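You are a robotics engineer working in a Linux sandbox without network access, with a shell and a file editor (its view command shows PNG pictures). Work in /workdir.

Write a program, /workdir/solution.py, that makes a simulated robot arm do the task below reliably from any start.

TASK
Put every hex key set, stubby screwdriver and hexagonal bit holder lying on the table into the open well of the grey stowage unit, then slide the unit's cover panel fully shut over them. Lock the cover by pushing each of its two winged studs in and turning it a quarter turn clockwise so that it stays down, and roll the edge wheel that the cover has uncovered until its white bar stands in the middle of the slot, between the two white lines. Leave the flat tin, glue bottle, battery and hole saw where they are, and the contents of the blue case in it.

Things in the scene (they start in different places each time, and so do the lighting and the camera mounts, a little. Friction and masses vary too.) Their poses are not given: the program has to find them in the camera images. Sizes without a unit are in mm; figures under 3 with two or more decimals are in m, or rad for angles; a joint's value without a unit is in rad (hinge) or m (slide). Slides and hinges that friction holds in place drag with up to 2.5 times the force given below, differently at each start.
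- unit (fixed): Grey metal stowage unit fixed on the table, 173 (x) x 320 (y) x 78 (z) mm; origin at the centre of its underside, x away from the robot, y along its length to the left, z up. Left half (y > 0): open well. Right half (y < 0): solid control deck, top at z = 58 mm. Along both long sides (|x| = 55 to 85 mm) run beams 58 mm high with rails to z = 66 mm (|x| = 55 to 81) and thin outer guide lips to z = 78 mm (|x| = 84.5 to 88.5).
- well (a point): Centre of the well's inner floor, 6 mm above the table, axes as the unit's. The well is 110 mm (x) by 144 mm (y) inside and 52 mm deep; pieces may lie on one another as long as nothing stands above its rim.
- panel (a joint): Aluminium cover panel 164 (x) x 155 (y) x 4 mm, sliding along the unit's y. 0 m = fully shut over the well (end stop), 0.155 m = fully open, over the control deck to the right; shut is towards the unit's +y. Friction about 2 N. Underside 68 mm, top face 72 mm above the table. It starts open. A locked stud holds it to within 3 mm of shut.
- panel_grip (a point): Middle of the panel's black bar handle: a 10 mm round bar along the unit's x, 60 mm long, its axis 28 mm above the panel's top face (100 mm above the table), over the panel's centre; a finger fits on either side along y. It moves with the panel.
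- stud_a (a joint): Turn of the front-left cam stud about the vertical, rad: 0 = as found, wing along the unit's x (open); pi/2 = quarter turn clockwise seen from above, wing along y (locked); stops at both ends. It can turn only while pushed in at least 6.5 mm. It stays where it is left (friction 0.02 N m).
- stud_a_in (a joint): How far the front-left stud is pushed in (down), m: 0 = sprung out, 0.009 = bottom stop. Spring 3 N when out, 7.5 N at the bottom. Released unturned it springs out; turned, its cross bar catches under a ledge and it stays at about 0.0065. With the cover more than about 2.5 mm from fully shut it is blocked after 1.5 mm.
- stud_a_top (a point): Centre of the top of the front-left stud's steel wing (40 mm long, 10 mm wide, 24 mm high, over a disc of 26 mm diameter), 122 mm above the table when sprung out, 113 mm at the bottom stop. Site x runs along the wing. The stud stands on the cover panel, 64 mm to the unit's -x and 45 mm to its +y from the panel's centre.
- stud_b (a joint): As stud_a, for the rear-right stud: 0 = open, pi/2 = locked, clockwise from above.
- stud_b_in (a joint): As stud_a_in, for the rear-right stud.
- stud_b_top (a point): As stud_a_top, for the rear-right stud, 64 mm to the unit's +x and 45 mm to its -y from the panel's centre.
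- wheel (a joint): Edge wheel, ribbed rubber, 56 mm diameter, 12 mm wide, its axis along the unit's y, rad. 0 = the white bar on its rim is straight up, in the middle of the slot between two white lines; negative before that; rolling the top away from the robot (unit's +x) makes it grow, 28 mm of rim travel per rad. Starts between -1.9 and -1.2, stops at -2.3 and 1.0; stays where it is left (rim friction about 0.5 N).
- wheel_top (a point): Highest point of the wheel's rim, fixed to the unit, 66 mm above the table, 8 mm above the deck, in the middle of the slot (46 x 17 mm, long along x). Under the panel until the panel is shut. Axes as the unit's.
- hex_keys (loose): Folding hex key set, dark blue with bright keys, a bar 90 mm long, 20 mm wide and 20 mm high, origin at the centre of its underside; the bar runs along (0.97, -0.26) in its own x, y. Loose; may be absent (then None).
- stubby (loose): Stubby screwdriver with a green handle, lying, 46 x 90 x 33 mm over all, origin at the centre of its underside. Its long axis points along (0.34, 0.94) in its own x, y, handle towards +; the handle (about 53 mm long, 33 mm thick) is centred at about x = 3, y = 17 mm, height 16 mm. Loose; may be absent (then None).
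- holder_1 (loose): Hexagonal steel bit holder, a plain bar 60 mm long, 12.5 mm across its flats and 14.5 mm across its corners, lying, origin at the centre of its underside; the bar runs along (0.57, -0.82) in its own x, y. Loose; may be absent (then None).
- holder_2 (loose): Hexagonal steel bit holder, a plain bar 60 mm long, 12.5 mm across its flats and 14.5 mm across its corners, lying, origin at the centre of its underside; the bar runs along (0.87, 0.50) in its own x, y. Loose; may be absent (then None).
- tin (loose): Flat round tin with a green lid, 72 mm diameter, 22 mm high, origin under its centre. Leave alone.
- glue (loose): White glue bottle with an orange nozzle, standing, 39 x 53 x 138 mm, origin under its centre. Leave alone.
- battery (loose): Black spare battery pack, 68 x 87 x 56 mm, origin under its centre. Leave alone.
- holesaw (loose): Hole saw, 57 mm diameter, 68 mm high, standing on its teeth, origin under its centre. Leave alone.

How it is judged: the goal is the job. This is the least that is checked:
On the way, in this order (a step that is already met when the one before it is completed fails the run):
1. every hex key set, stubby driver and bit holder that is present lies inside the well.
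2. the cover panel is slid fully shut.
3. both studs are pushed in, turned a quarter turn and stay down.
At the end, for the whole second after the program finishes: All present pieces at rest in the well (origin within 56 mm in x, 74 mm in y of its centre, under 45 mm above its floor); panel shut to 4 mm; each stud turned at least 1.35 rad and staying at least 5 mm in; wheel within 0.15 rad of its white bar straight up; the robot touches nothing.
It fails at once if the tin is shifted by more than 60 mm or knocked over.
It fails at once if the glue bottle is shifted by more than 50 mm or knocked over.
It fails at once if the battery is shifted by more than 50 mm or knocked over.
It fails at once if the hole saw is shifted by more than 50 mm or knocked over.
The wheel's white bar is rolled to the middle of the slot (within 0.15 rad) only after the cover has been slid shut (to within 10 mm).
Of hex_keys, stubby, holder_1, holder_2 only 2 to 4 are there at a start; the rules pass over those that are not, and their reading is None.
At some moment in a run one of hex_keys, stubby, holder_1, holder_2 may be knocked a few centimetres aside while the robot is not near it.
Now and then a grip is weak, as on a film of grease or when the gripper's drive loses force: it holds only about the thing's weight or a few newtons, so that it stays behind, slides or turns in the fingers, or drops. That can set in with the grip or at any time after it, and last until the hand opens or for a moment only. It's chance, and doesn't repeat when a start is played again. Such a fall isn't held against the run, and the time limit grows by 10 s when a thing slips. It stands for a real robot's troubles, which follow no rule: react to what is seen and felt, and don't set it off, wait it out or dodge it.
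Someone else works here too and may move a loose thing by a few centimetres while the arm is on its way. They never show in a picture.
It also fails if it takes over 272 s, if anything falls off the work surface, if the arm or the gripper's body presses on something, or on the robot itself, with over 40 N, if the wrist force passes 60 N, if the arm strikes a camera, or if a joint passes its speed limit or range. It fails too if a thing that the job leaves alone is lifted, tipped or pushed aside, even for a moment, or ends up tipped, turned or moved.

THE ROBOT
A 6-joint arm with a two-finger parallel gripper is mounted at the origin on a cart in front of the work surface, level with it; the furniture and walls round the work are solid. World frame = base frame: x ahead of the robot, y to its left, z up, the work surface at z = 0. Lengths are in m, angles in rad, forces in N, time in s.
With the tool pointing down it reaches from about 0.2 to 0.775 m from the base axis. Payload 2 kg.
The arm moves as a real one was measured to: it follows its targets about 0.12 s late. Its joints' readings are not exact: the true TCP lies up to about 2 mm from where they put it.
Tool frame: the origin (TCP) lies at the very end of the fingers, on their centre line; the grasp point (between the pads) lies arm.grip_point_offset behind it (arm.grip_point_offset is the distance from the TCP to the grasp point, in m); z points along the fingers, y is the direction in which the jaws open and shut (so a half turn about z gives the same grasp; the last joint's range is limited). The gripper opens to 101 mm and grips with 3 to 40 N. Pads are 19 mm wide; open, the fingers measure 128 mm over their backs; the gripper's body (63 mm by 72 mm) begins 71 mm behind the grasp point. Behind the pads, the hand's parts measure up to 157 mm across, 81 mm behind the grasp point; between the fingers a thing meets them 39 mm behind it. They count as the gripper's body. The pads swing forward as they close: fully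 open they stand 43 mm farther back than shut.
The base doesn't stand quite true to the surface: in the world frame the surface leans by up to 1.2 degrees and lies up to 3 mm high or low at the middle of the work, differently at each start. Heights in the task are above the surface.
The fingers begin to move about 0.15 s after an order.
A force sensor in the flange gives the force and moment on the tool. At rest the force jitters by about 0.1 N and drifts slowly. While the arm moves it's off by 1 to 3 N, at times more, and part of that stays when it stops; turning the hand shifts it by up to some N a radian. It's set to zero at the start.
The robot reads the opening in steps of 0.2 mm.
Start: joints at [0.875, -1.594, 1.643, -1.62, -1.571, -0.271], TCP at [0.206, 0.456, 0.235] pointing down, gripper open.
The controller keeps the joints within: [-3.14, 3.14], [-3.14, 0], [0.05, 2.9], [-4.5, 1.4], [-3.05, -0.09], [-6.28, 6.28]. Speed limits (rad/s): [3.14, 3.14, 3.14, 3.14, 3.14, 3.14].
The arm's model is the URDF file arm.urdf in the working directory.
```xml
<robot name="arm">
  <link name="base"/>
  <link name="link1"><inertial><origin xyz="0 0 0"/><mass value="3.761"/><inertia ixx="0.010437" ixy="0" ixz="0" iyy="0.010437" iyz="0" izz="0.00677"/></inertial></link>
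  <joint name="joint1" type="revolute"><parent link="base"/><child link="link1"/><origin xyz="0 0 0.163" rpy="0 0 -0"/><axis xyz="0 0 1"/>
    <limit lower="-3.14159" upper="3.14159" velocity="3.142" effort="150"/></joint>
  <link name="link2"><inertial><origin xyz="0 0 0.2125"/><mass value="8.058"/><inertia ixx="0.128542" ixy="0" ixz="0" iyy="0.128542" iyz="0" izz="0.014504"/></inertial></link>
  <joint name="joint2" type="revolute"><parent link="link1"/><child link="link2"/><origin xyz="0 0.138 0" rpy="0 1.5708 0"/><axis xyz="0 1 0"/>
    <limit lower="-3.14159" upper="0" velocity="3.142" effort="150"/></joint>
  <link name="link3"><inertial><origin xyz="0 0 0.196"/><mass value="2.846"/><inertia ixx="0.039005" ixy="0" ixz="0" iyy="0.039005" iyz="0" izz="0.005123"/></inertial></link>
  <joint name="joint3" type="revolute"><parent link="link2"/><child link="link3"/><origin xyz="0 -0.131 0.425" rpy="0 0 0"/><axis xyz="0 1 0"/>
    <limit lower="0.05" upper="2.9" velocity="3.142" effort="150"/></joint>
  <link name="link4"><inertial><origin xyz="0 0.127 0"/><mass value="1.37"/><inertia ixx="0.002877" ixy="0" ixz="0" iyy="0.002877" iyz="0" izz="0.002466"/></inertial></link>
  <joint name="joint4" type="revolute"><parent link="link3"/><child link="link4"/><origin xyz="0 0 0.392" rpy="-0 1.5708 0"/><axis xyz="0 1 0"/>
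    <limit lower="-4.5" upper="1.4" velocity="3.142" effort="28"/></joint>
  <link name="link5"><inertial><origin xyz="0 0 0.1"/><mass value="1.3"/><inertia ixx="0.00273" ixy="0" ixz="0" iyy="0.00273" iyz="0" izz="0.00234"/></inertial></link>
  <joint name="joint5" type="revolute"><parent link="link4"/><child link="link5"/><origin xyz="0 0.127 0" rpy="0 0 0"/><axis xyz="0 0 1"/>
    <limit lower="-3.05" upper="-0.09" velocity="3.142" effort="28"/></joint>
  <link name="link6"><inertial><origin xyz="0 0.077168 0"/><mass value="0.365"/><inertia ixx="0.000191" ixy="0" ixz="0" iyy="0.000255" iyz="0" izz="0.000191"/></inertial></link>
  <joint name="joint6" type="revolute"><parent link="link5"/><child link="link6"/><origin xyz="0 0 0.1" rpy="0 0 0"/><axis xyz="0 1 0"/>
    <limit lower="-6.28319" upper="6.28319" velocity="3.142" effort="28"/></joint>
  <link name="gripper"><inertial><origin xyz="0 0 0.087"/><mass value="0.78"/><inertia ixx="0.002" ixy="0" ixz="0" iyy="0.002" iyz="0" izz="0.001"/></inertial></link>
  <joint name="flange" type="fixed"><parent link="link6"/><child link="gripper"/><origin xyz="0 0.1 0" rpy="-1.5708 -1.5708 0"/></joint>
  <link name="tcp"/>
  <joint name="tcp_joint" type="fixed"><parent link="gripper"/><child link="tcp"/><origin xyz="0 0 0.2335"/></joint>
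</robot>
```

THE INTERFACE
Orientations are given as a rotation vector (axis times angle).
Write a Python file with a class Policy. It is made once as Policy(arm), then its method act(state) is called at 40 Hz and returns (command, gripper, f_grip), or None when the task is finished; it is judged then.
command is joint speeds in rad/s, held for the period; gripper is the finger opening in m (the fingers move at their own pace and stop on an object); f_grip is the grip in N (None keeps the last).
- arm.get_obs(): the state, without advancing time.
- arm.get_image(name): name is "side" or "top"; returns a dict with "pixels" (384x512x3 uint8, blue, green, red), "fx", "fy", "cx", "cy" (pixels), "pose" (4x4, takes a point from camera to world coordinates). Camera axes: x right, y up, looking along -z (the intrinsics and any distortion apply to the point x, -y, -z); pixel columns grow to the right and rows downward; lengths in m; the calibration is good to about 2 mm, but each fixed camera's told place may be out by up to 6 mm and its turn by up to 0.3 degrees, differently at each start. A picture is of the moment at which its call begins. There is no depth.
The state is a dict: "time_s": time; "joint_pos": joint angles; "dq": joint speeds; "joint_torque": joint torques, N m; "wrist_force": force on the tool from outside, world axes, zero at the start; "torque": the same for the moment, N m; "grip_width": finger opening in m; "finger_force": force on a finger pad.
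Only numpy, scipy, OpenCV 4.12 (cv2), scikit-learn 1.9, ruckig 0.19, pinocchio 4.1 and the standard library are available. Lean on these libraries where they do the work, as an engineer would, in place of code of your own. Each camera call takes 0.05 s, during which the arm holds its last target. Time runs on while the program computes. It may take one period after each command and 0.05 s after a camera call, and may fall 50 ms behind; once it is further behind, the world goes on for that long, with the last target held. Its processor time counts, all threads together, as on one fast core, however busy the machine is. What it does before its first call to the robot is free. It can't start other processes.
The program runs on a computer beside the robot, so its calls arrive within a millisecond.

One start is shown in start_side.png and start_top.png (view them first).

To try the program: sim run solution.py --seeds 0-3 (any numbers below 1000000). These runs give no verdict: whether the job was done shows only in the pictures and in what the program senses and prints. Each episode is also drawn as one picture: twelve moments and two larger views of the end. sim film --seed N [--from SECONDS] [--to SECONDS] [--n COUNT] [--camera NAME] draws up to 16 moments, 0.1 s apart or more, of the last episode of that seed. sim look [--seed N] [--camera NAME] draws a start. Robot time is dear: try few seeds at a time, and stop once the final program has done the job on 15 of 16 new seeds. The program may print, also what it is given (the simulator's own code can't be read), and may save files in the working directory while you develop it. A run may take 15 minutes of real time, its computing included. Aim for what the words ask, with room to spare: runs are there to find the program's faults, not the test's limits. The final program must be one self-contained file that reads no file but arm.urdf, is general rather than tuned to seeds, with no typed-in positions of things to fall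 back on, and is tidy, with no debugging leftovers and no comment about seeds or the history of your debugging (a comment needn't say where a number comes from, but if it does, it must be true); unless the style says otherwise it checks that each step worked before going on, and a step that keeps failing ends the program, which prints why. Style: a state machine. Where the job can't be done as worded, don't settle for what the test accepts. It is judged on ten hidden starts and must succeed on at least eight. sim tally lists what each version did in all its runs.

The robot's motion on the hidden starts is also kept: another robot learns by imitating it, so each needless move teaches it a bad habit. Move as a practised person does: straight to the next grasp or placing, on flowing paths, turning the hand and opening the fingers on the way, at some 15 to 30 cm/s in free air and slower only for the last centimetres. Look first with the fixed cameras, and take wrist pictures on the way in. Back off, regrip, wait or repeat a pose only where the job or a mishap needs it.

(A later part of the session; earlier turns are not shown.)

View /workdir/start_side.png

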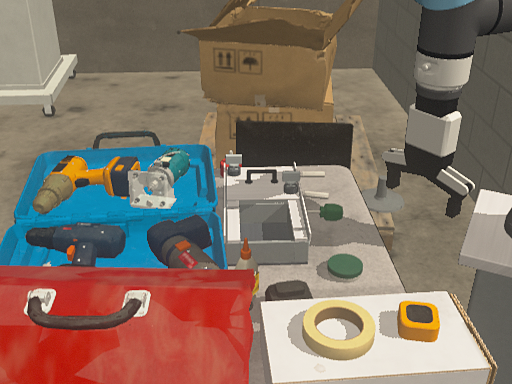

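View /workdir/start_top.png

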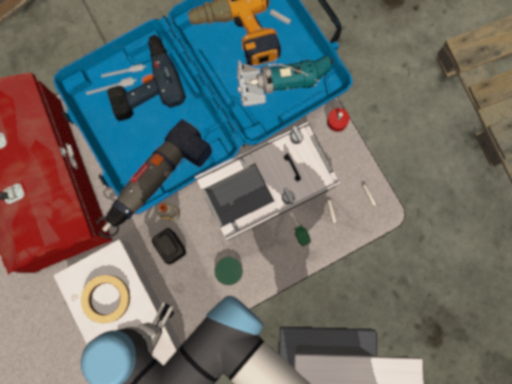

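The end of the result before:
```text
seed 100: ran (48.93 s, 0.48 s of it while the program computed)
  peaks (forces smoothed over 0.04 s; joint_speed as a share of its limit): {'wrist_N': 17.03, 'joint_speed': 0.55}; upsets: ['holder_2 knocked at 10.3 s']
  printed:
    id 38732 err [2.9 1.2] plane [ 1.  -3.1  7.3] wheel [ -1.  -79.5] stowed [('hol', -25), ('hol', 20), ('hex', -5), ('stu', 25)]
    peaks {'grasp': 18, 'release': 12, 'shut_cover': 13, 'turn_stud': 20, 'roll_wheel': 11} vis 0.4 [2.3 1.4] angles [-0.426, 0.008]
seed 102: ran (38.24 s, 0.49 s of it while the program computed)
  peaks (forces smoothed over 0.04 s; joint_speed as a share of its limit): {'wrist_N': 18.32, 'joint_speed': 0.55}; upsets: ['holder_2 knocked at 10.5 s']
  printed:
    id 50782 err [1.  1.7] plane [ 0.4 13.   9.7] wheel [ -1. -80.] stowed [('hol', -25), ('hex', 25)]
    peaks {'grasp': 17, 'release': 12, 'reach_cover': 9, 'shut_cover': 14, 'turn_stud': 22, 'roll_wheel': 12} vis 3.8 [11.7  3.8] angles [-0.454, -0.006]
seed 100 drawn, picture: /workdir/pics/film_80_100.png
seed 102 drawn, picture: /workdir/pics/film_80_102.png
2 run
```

```bash
cd /workdir && awk 'length>120' solution.py | wc -l; md5sum solution.py; sim run solution.py --seeds 104-107; cat > ends.py <<'E'
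import cv2,sys,glob,os,numpy as np
R=[]
for s in sys.argv[1:]:
    p=cv2.imread(max(glob.glob(f'pics/film_*_{s}.png'),key=os.path.getmtime))
    top=cv2.resize(p[675+90:675+400,130:500],None,fx=1.5,fy=1.5,interpolation=cv2.INTER_CUBIC)
    side=cv2.resize(p[675+165:675+389,800:1067],(555,465),interpolation=cv2.INTER_CUBIC)
    first=cv2.resize(p[80:200,105:248],(555,465),interpolation=cv2.INTER_CUBIC)
    cv2.putText(first,s,(5,25),0,.9,(0,255,255),2); R.append(np.hstack([first,top,side]))
cv2.imwrite('t.png',np.vstack(R))
E
python3 ends.py 104 105 106 107
```

View /workdir/t.png

```text
0
4f83daf38769404ea29108a150183cfd  solution.py
seed 104: ran (37.49 s, 0.29 s of it while the program computed)
  peaks (forces smoothed over 0.04 s; joint_speed as a share of its limit): {'wrist_N': 18.58, 'joint_speed': 0.56}
seed 105: ran (35.78 s, 0.28 s of it while the program computed)
  peaks (forces smoothed over 0.04 s; joint_speed as a share of its limit): {'wrist_N': 17.2, 'joint_speed': 0.56}; upsets: ['stubby knocked at 29.7 s']
seed 106: ran (38.39 s, 0.34 s of it while the program computed)
  peaks (forces smoothed over 0.04 s; joint_speed as a share of its limit): {'wrist_N': 18.82, 'joint_speed': 0.56}
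  printed:
    12.1 s: a piece slipped from the fingers
seed 107: ran (41.48 s, 0.33 s of it while the program computed)
  peaks (forces smoothed over 0.04 s; joint_speed as a share of its limit): {'wrist_N': 17.35, 'joint_speed': 0.54}
seed 104 drawn, picture: /workdir/pics/film_84_104.png
seed 105 drawn, picture: /workdir/pics/film_84_105.png
seed 106 drawn, picture: /workdir/pics/film_84_106.png
seed 107 drawn, picture: /workdir/pics/film_84_107.png
4 run
```

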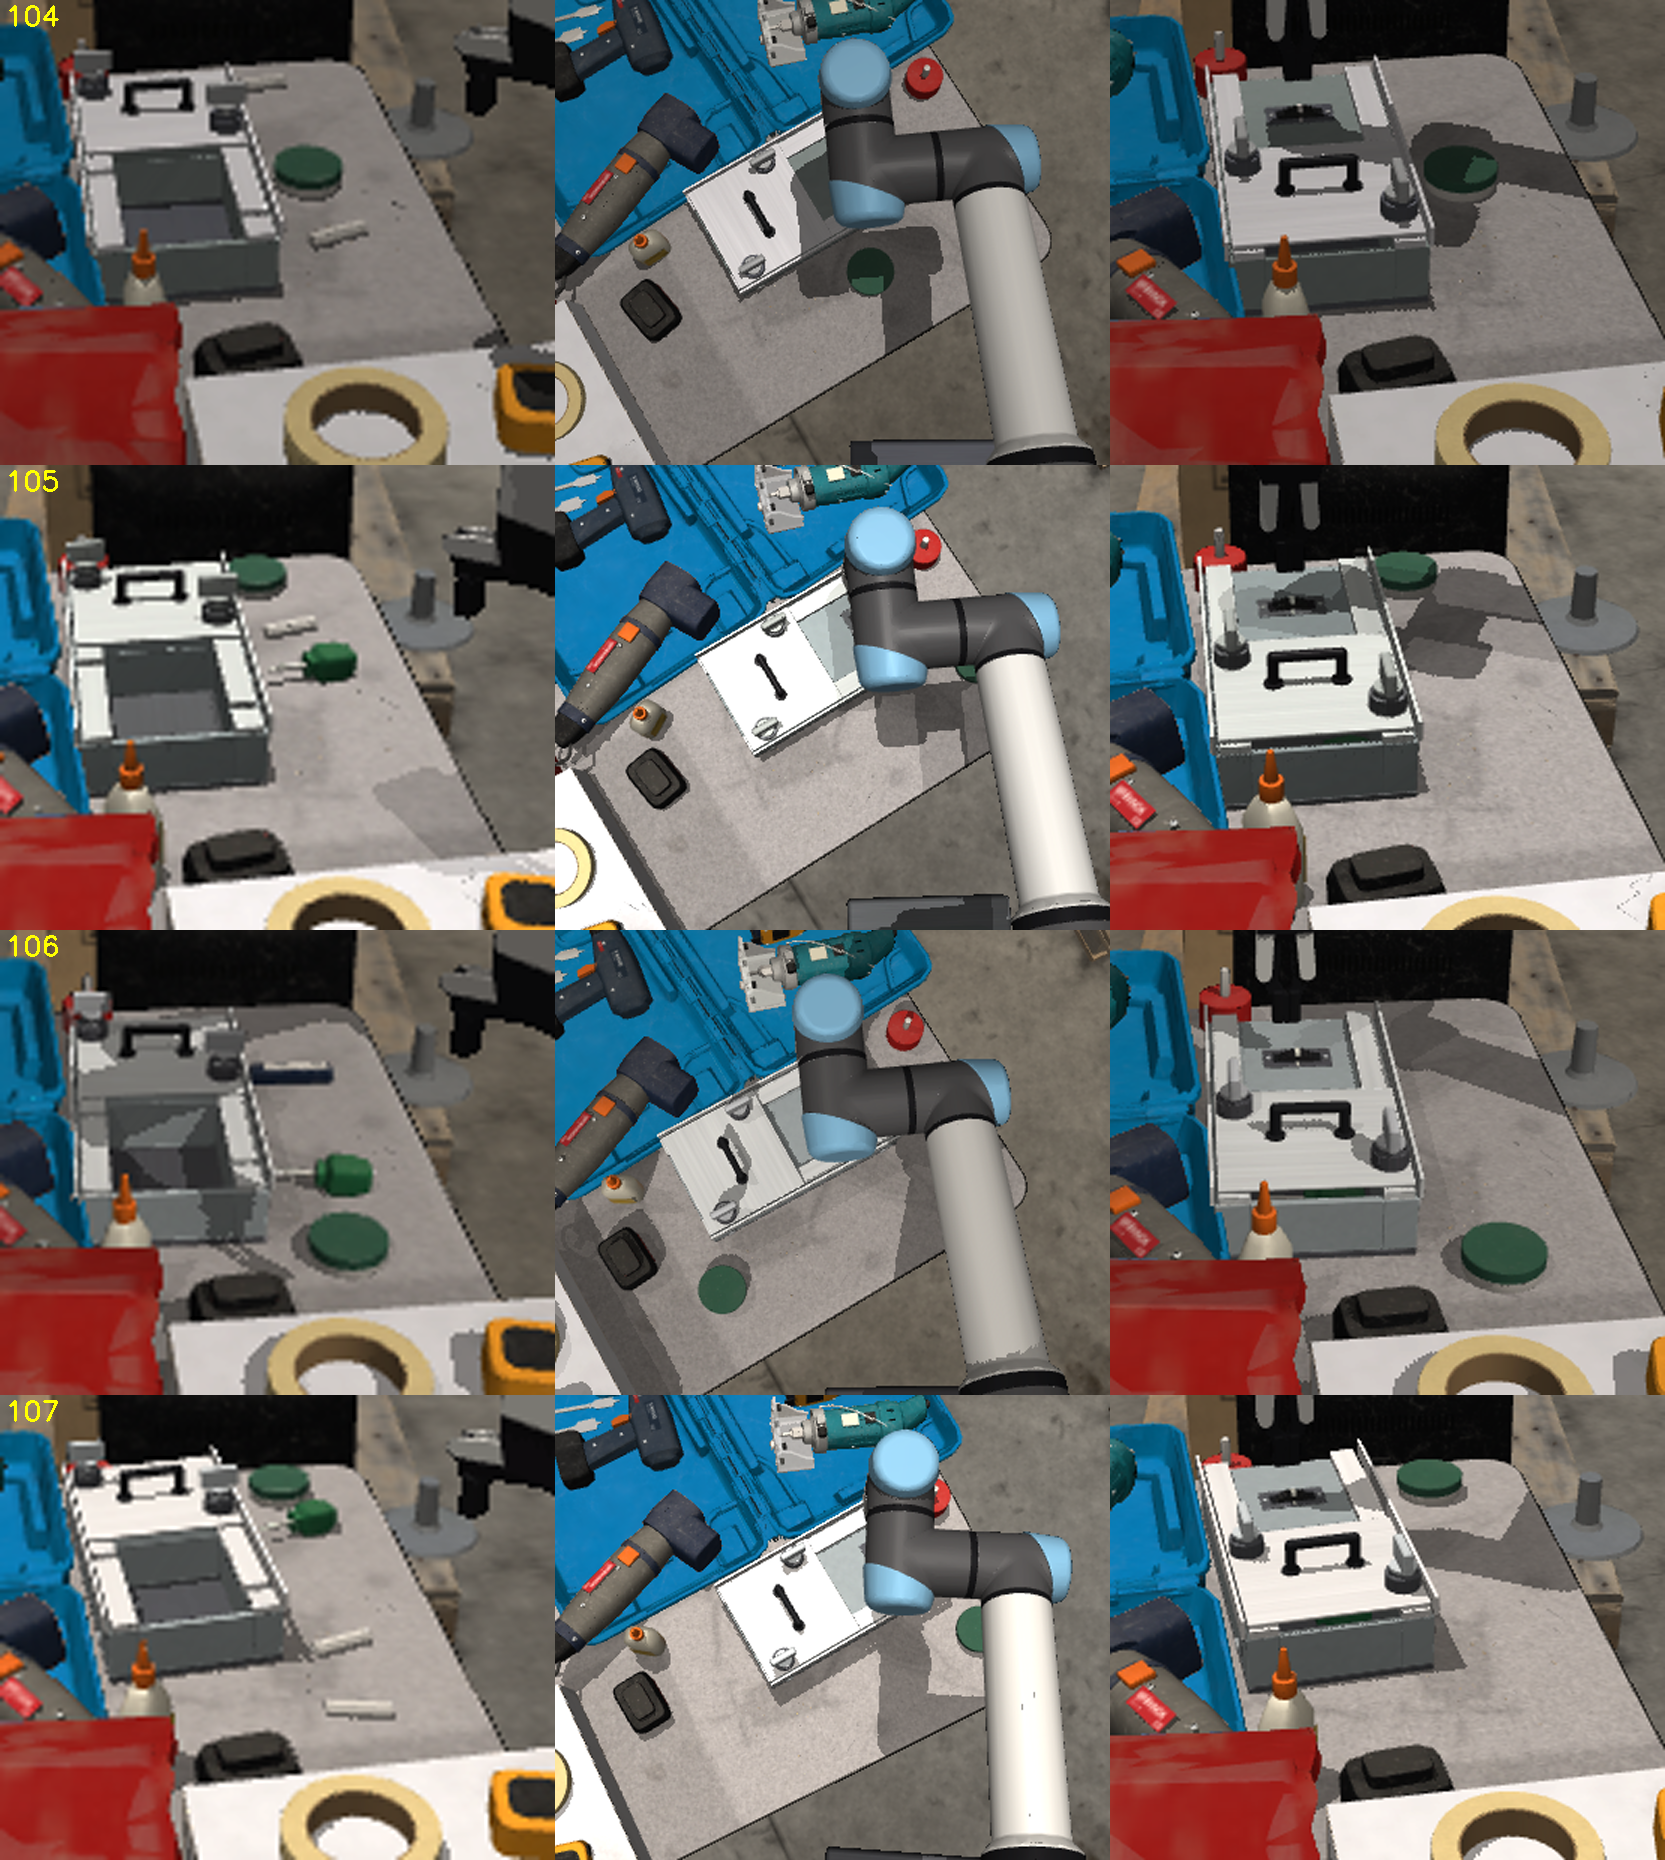

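```bash
cd /workdir && sim run solution.py --seeds 108-111; python3 ends.py 108 109 110 111
```

View /workdir/t.png

```text
seed 108: ran (52.56 s, 0.31 s of it while the program computed)
  peaks (forces smoothed over 0.04 s; joint_speed as a share of its limit): {'wrist_N': 17.69, 'joint_speed': 0.55}
  printed:
    10.9 s: a piece slipped from the fingers
seed 109: ran (40.78 s, 0.17 s of it while the program computed)
  peaks (forces smoothed over 0.04 s; joint_speed as a share of its limit): {'wrist_N': 17.59, 'joint_speed': 0.55}
seed 110: ran (36.65 s, 0.35 s of it while the program computed)
  peaks (forces smoothed over 0.04 s; joint_speed as a share of its limit): {'wrist_N': 18.99, 'joint_speed': 0.56}
seed 111: ran (39.36 s, 0.58 s of it while the program computed)
  peaks (forces smoothed over 0.04 s; joint_speed as a share of its limit): {'wrist_N': 18.96, 'joint_speed': 0.56}; upsets: ['hex_keys knocked at 19.4 s']
seed 108 drawn, picture: /workdir/pics/film_88_108.png
seed 109 drawn, picture: /workdir/pics/film_88_109.png
seed 110 drawn, picture: /workdir/pics/film_88_110.png
seed 111 drawn, picture: /workdir/pics/film_88_111.png
4 run
```

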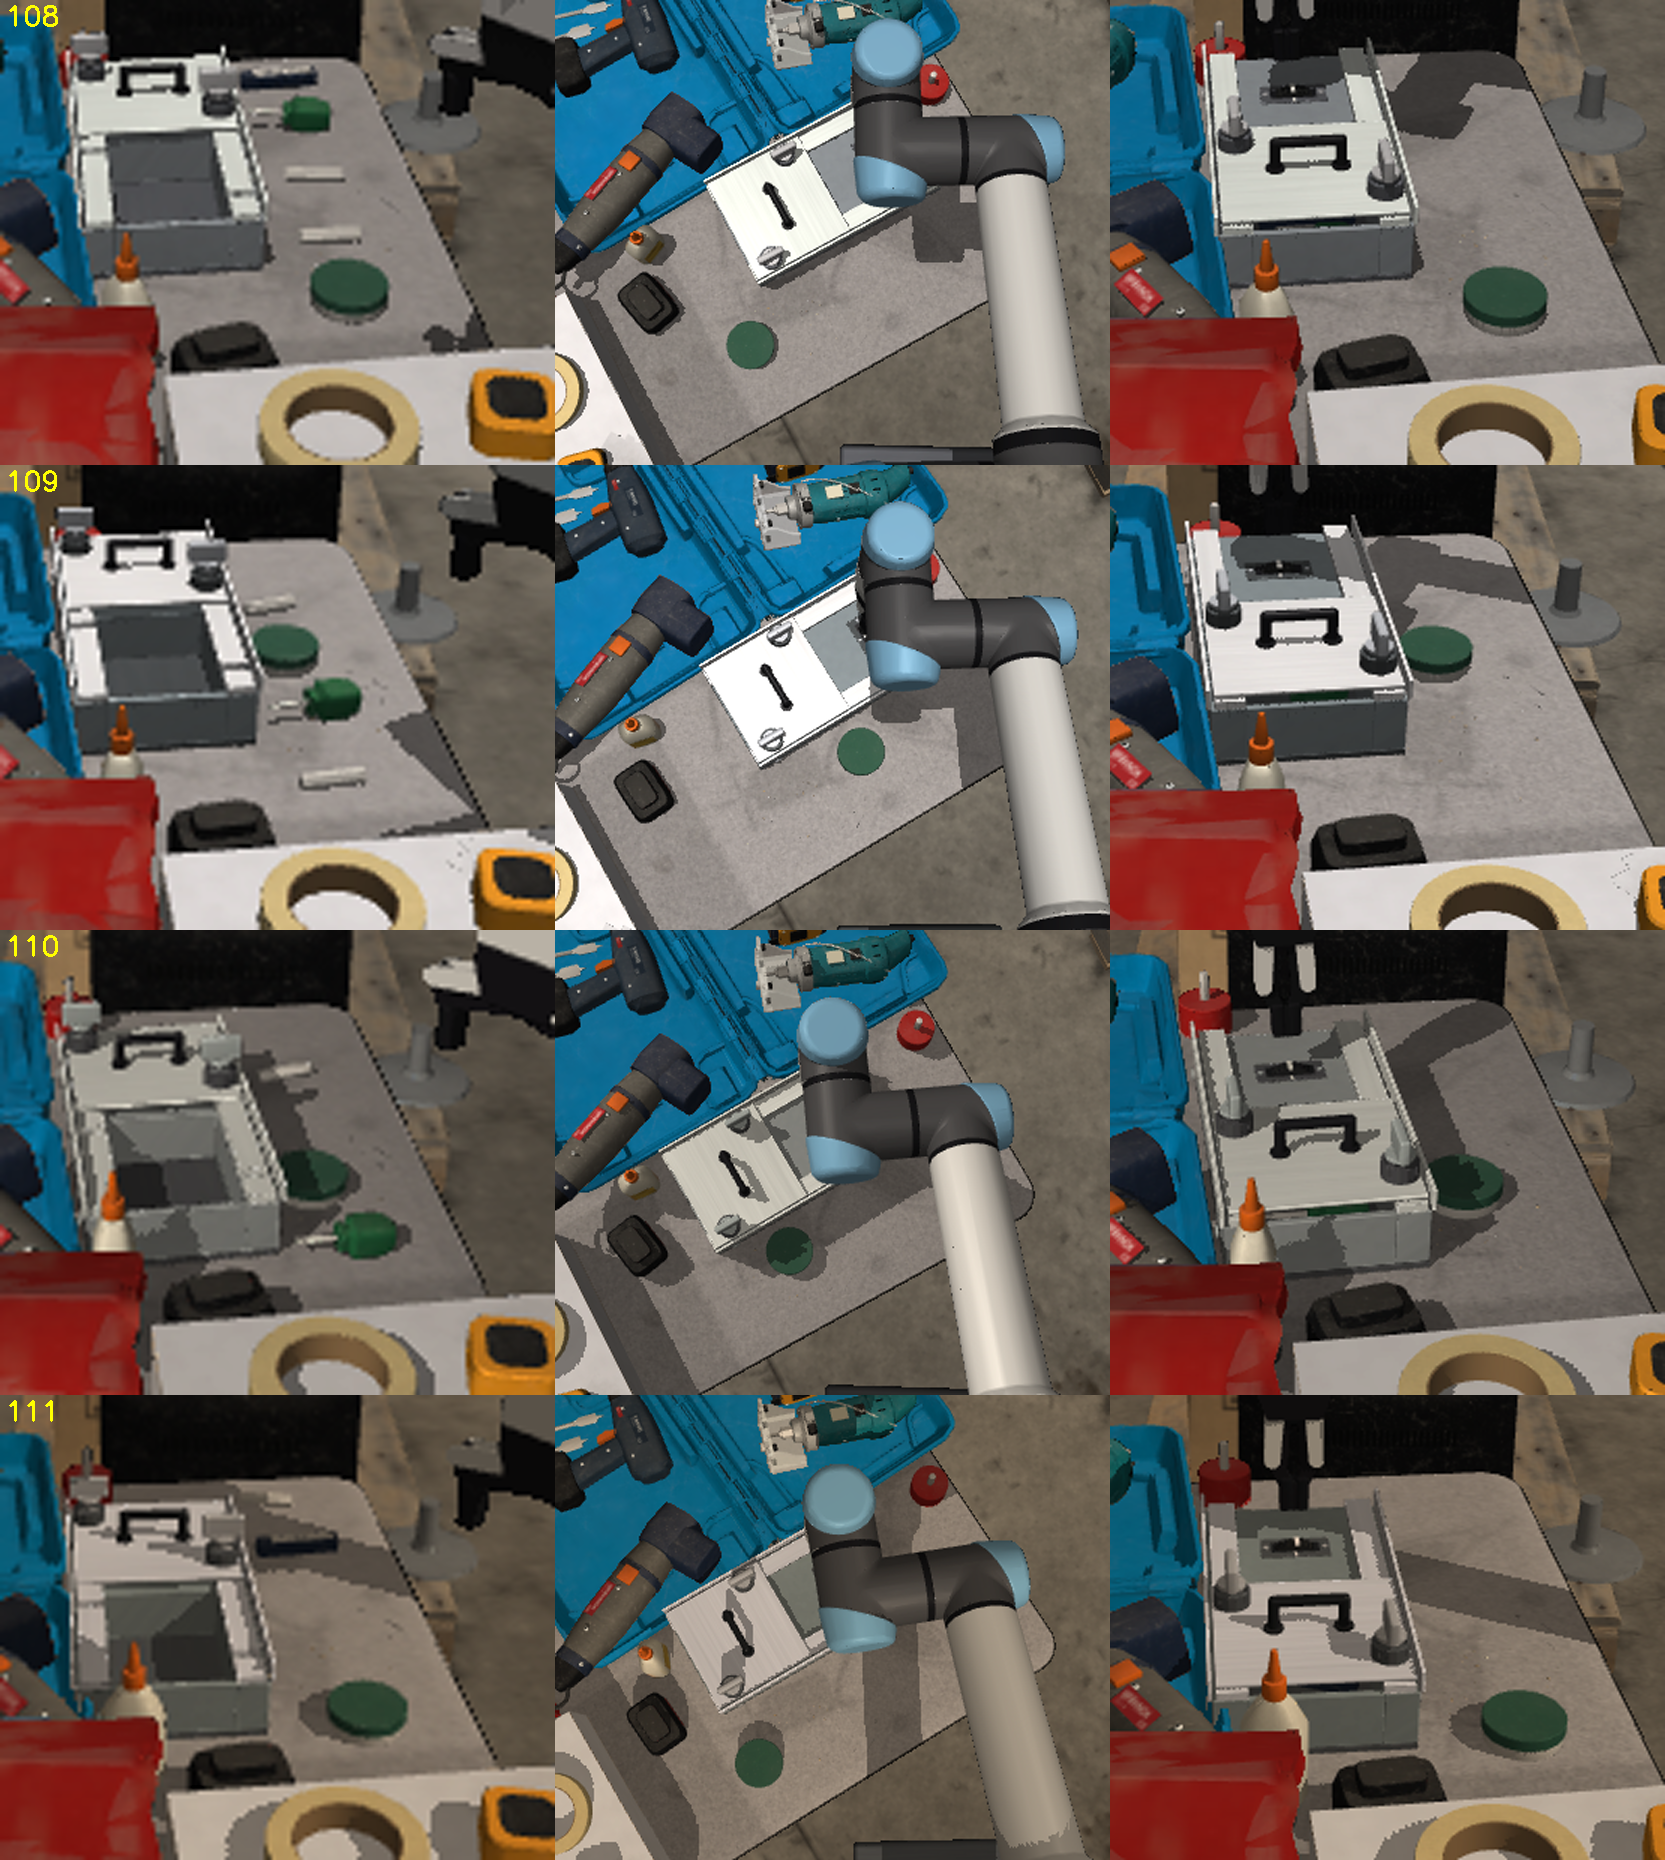

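```bash
cd /workdir && sim run solution.py --seeds 112-115; python3 ends.py 112 113 114 115
```

View /workdir/t.png

```text
seed 112: ran (43.79 s, 0.49 s of it while the program computed)
  peaks (forces smoothed over 0.04 s; joint_speed as a share of its limit): {'wrist_N': 16.38, 'joint_speed': 0.56}
seed 113: ran (49.05 s, 0.4 s of it while the program computed)
  peaks (forces smoothed over 0.04 s; joint_speed as a share of its limit): {'wrist_N': 19.03, 'joint_speed': 0.55}
seed 114: ran (51.45 s, 0.17 s of it while the program computed)
  peaks (forces smoothed over 0.04 s; joint_speed as a share of its limit): {'wrist_N': 17.46, 'joint_speed': 0.57}; upsets: ['hex_keys knocked at 8.6 s']
seed 115: ran (58.94 s, 0.37 s of it while the program computed)
  peaks (forces smoothed over 0.04 s; joint_speed as a share of its limit): {'wrist_N': 18.06, 'joint_speed': 0.55}; upsets: ['hex_keys knocked at 33.0 s']
  printed:
    24.5 s: the hand bumped into something in state grasp
    36.0 s: a piece met something before it was below the rim
seed 112 drawn, picture: /workdir/pics/film_92_112.png
seed 113 drawn, picture: /workdir/pics/film_92_113.png
seed 114 drawn, picture: /workdir/pics/film_92_114.png
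seed 115 drawn, picture: /workdir/pics/film_92_115.png
4 run
```

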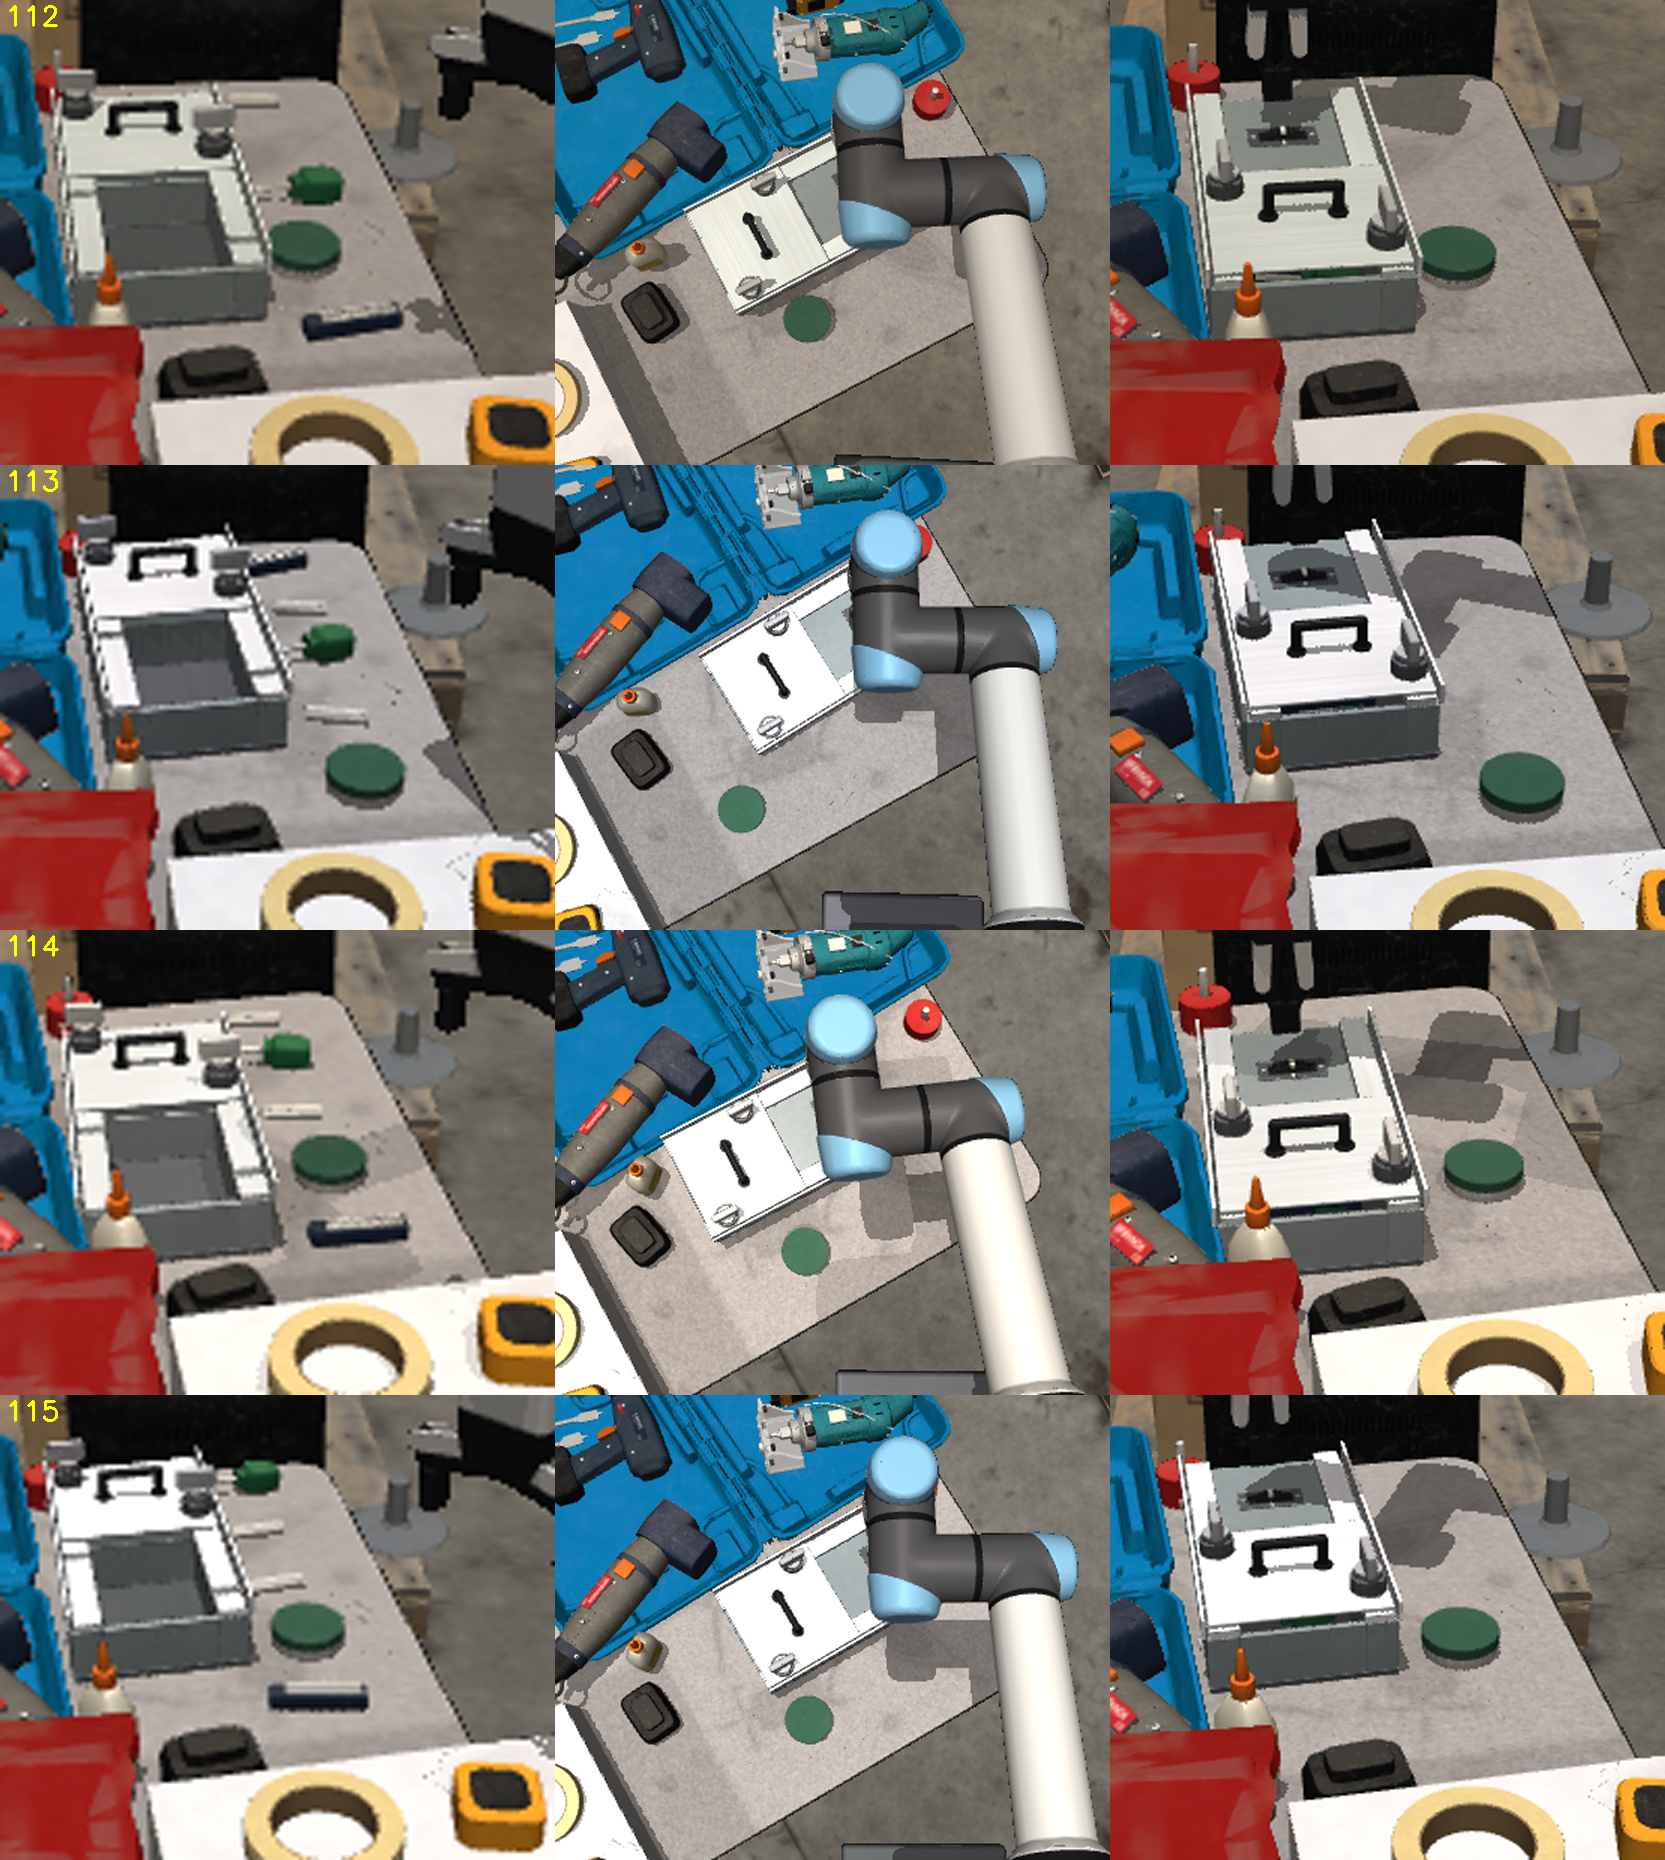

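```bash
cd /workdir && sim film --seed 115 --from 22.5 --to 40 --n 16 --camera side
```

```text
picture: /workdir/pics/part_6_115.png
```

View /workdir/pics/part_6_115.png

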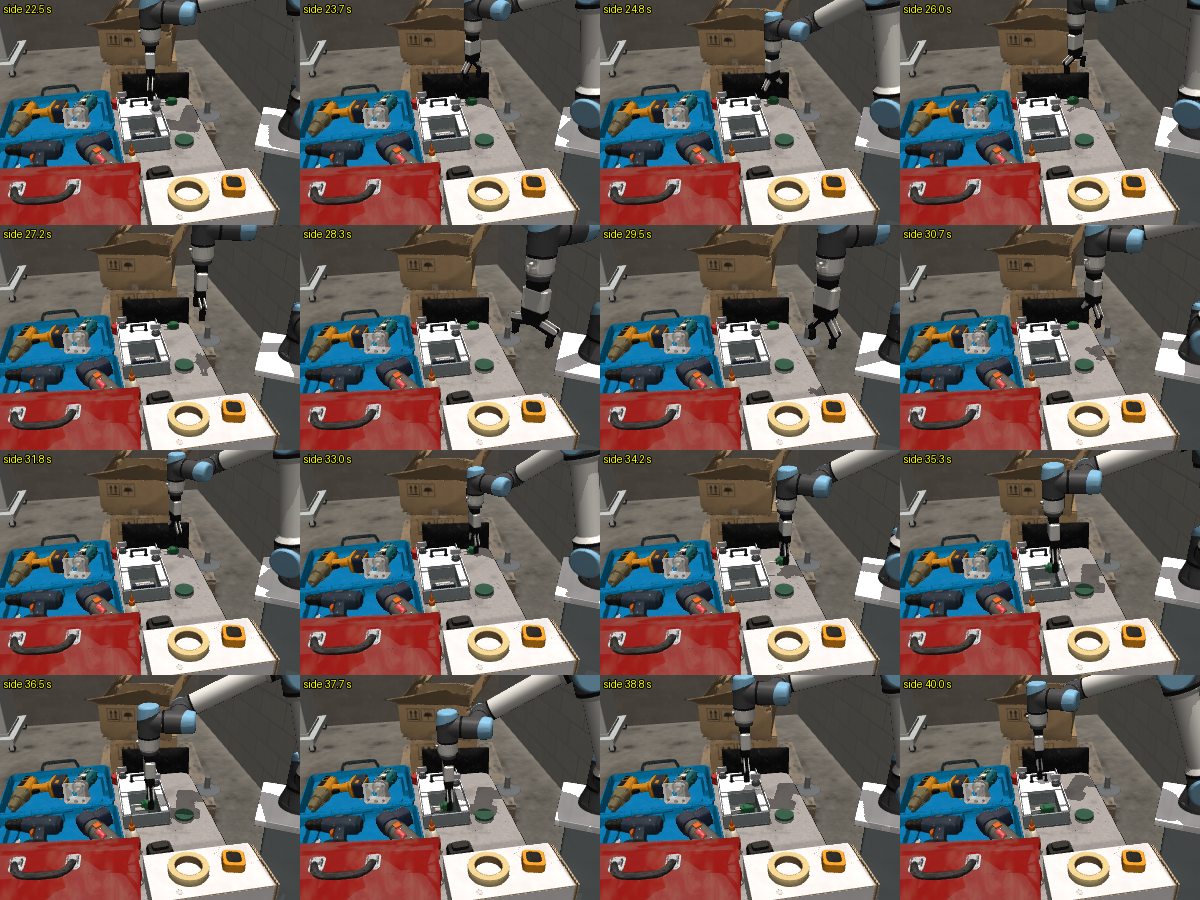

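```bash
cd /workdir && sim run solution.py --seeds 116-119; python3 ends.py 116 117 118 119; sim tally | tail -4
```

View /workdir/t.png

```text
seed 116: ran (41.5 s, 0.33 s of it while the program computed)
  peaks (forces smoothed over 0.04 s; joint_speed as a share of its limit): {'wrist_N': 17.08, 'joint_speed': 0.56}
seed 117: ran (35.58 s, 0.28 s of it while the program computed)
  peaks (forces smoothed over 0.04 s; joint_speed as a share of its limit): {'wrist_N': 16.6, 'joint_speed': 0.56}
seed 118: ran (43.25 s, 0.33 s of it while the program computed)
  peaks (forces smoothed over 0.04 s; joint_speed as a share of its limit): {'wrist_N': 19.12, 'joint_speed': 0.56}
seed 119: ran (46.18 s, 0.31 s of it while the program computed)
  peaks (forces smoothed over 0.04 s; joint_speed as a share of its limit): {'wrist_N': 20.64, 'joint_speed': 0.55}
seed 116 drawn, picture: /workdir/pics/film_96_116.png
seed 117 drawn, picture: /workdir/pics/film_96_117.png
seed 118 drawn, picture: /workdir/pics/film_96_118.png
seed 119 drawn, picture: /workdir/pics/film_96_119.png
4 run
version 16, solution.py: 4 runs, on seeds 100-103; peak wrist force 19 N, highest fall 2 mm, largest shift of a thing to be left alone 0 mm
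version 17, probe2.py: 24 runs, on seeds 200-223; peak wrist force 0 N, highest fall 0 mm, largest shift of a thing to be left alone 0 mm
version 18, dev.py: 2 runs, on seeds 100,102; peak wrist force 18 N, highest fall 2 mm, largest shift of a thing to be left alone 0 mm
version 19, solution.py as it stands: 16 runs, on seeds 104-119; peak wrist force 21 N, highest fall 6 mm, largest shift of a thing to be left alone 0 mm
```

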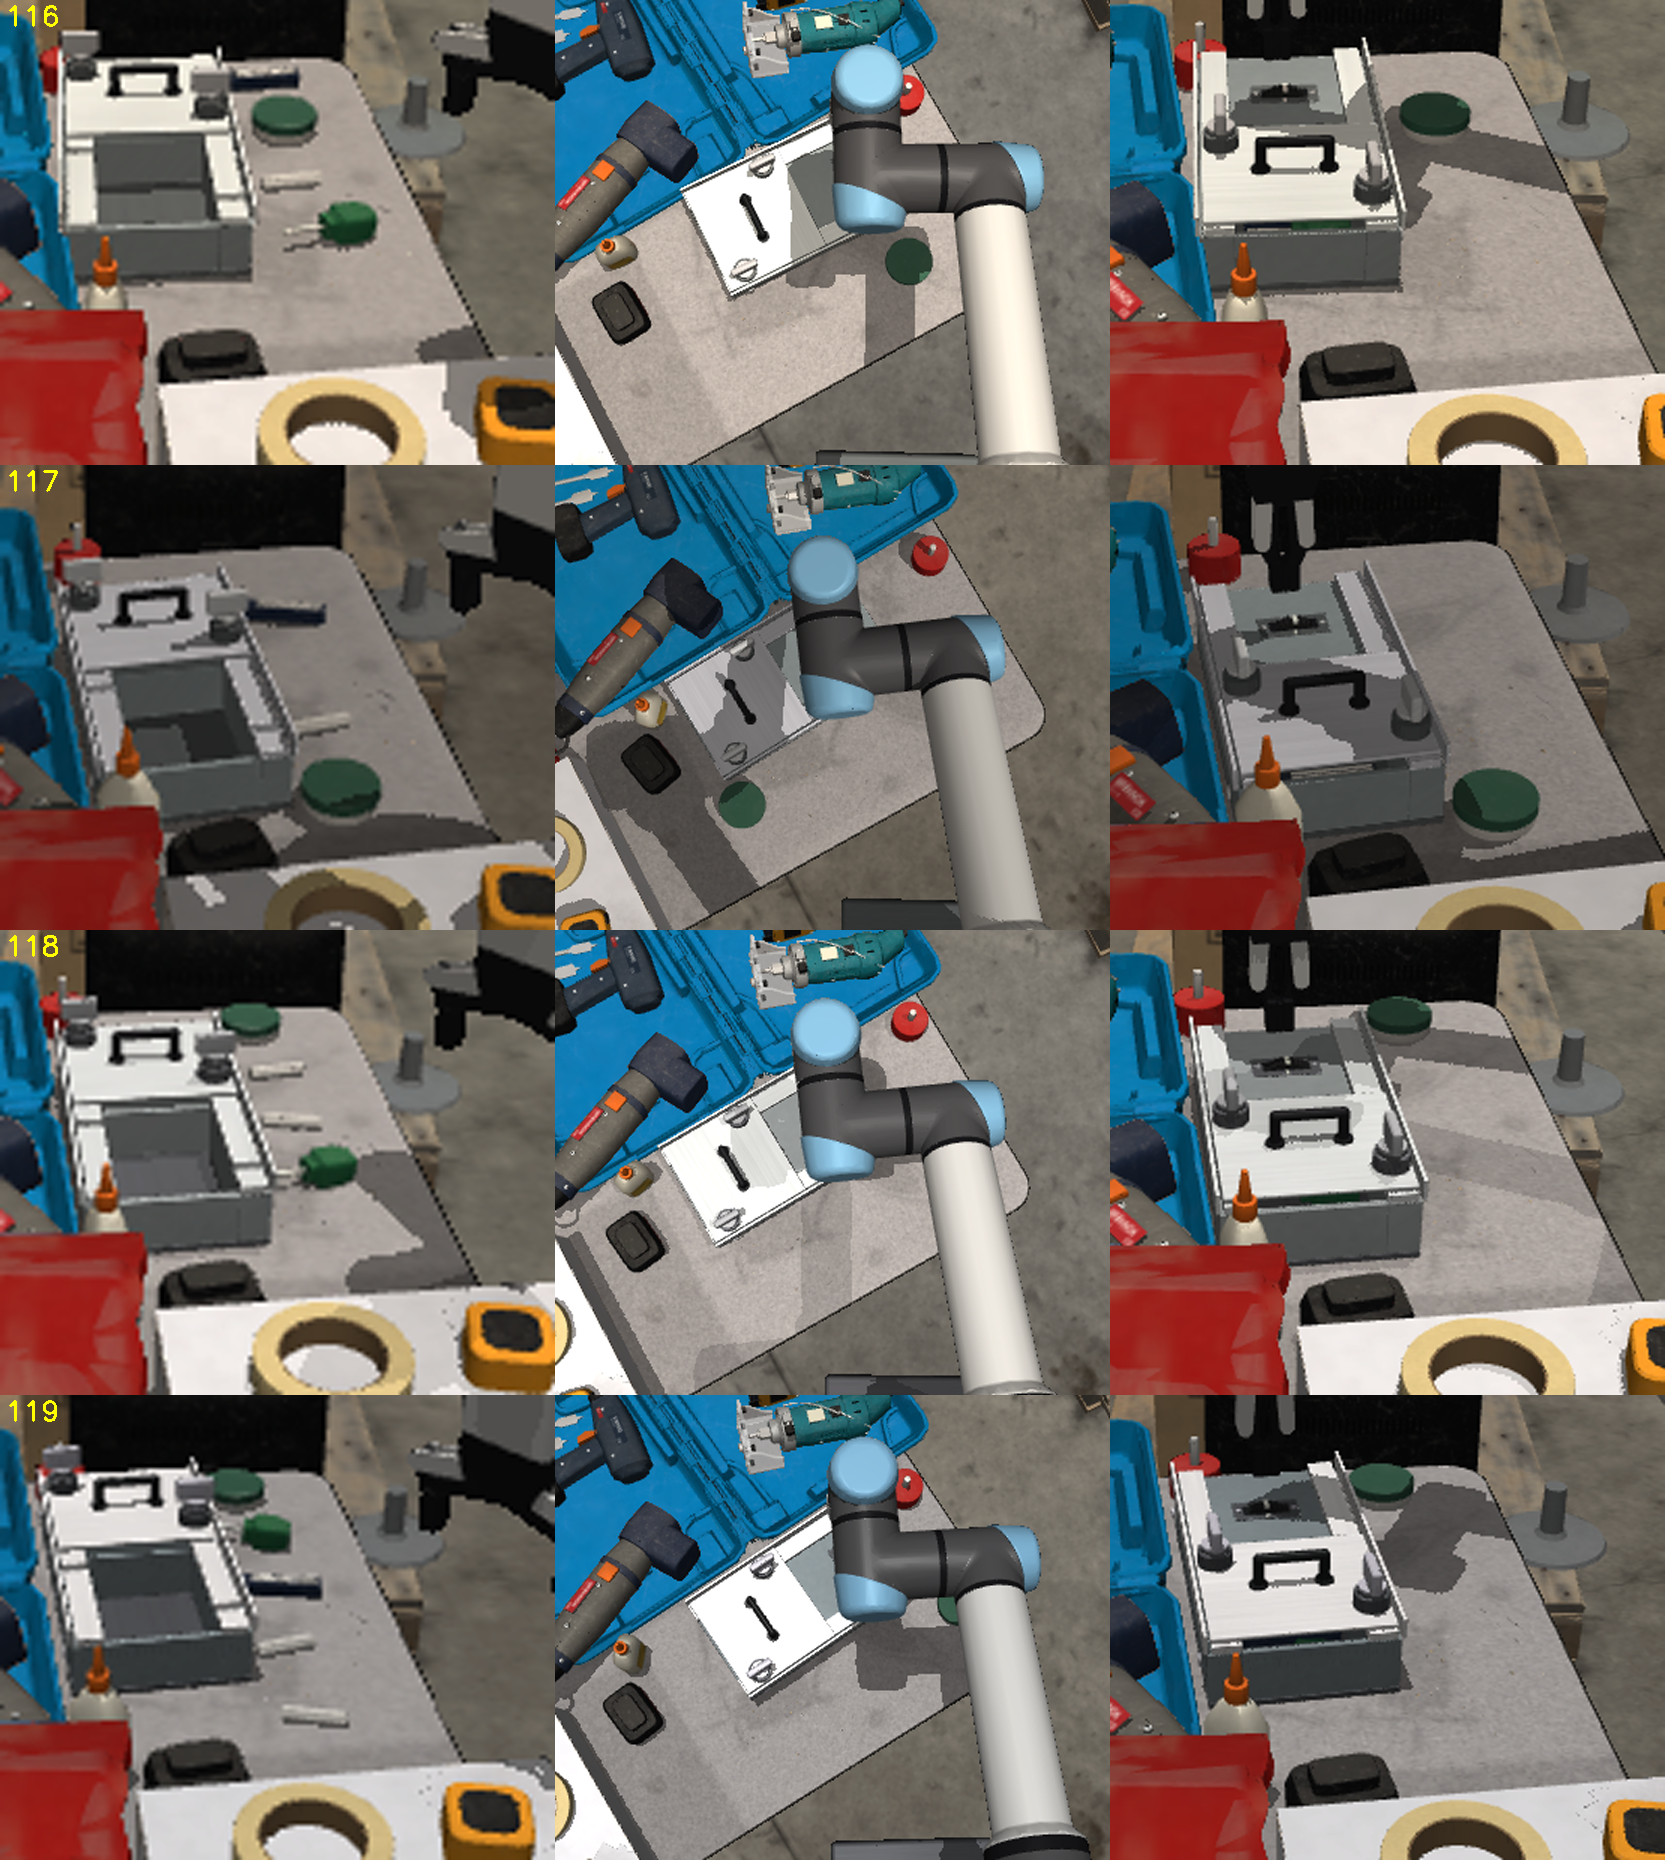

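```bash
cd /workdir && md5sum solution.py; grep -nE "seed|pickle|open\(|debug|TODO|urdf" solution.py; grep -n "print(" solution.py
```

```text
4f83daf38769404ea29108a150183cfd  solution.py
531:        self.model = pin.buildModelFromUrdf("arm.urdf")
854:            print(f"Giving up at {state['time_s']:.1f} s: {failure}")
883:        print(f"{self.state['time_s']:.1f} s: {trouble}")
```

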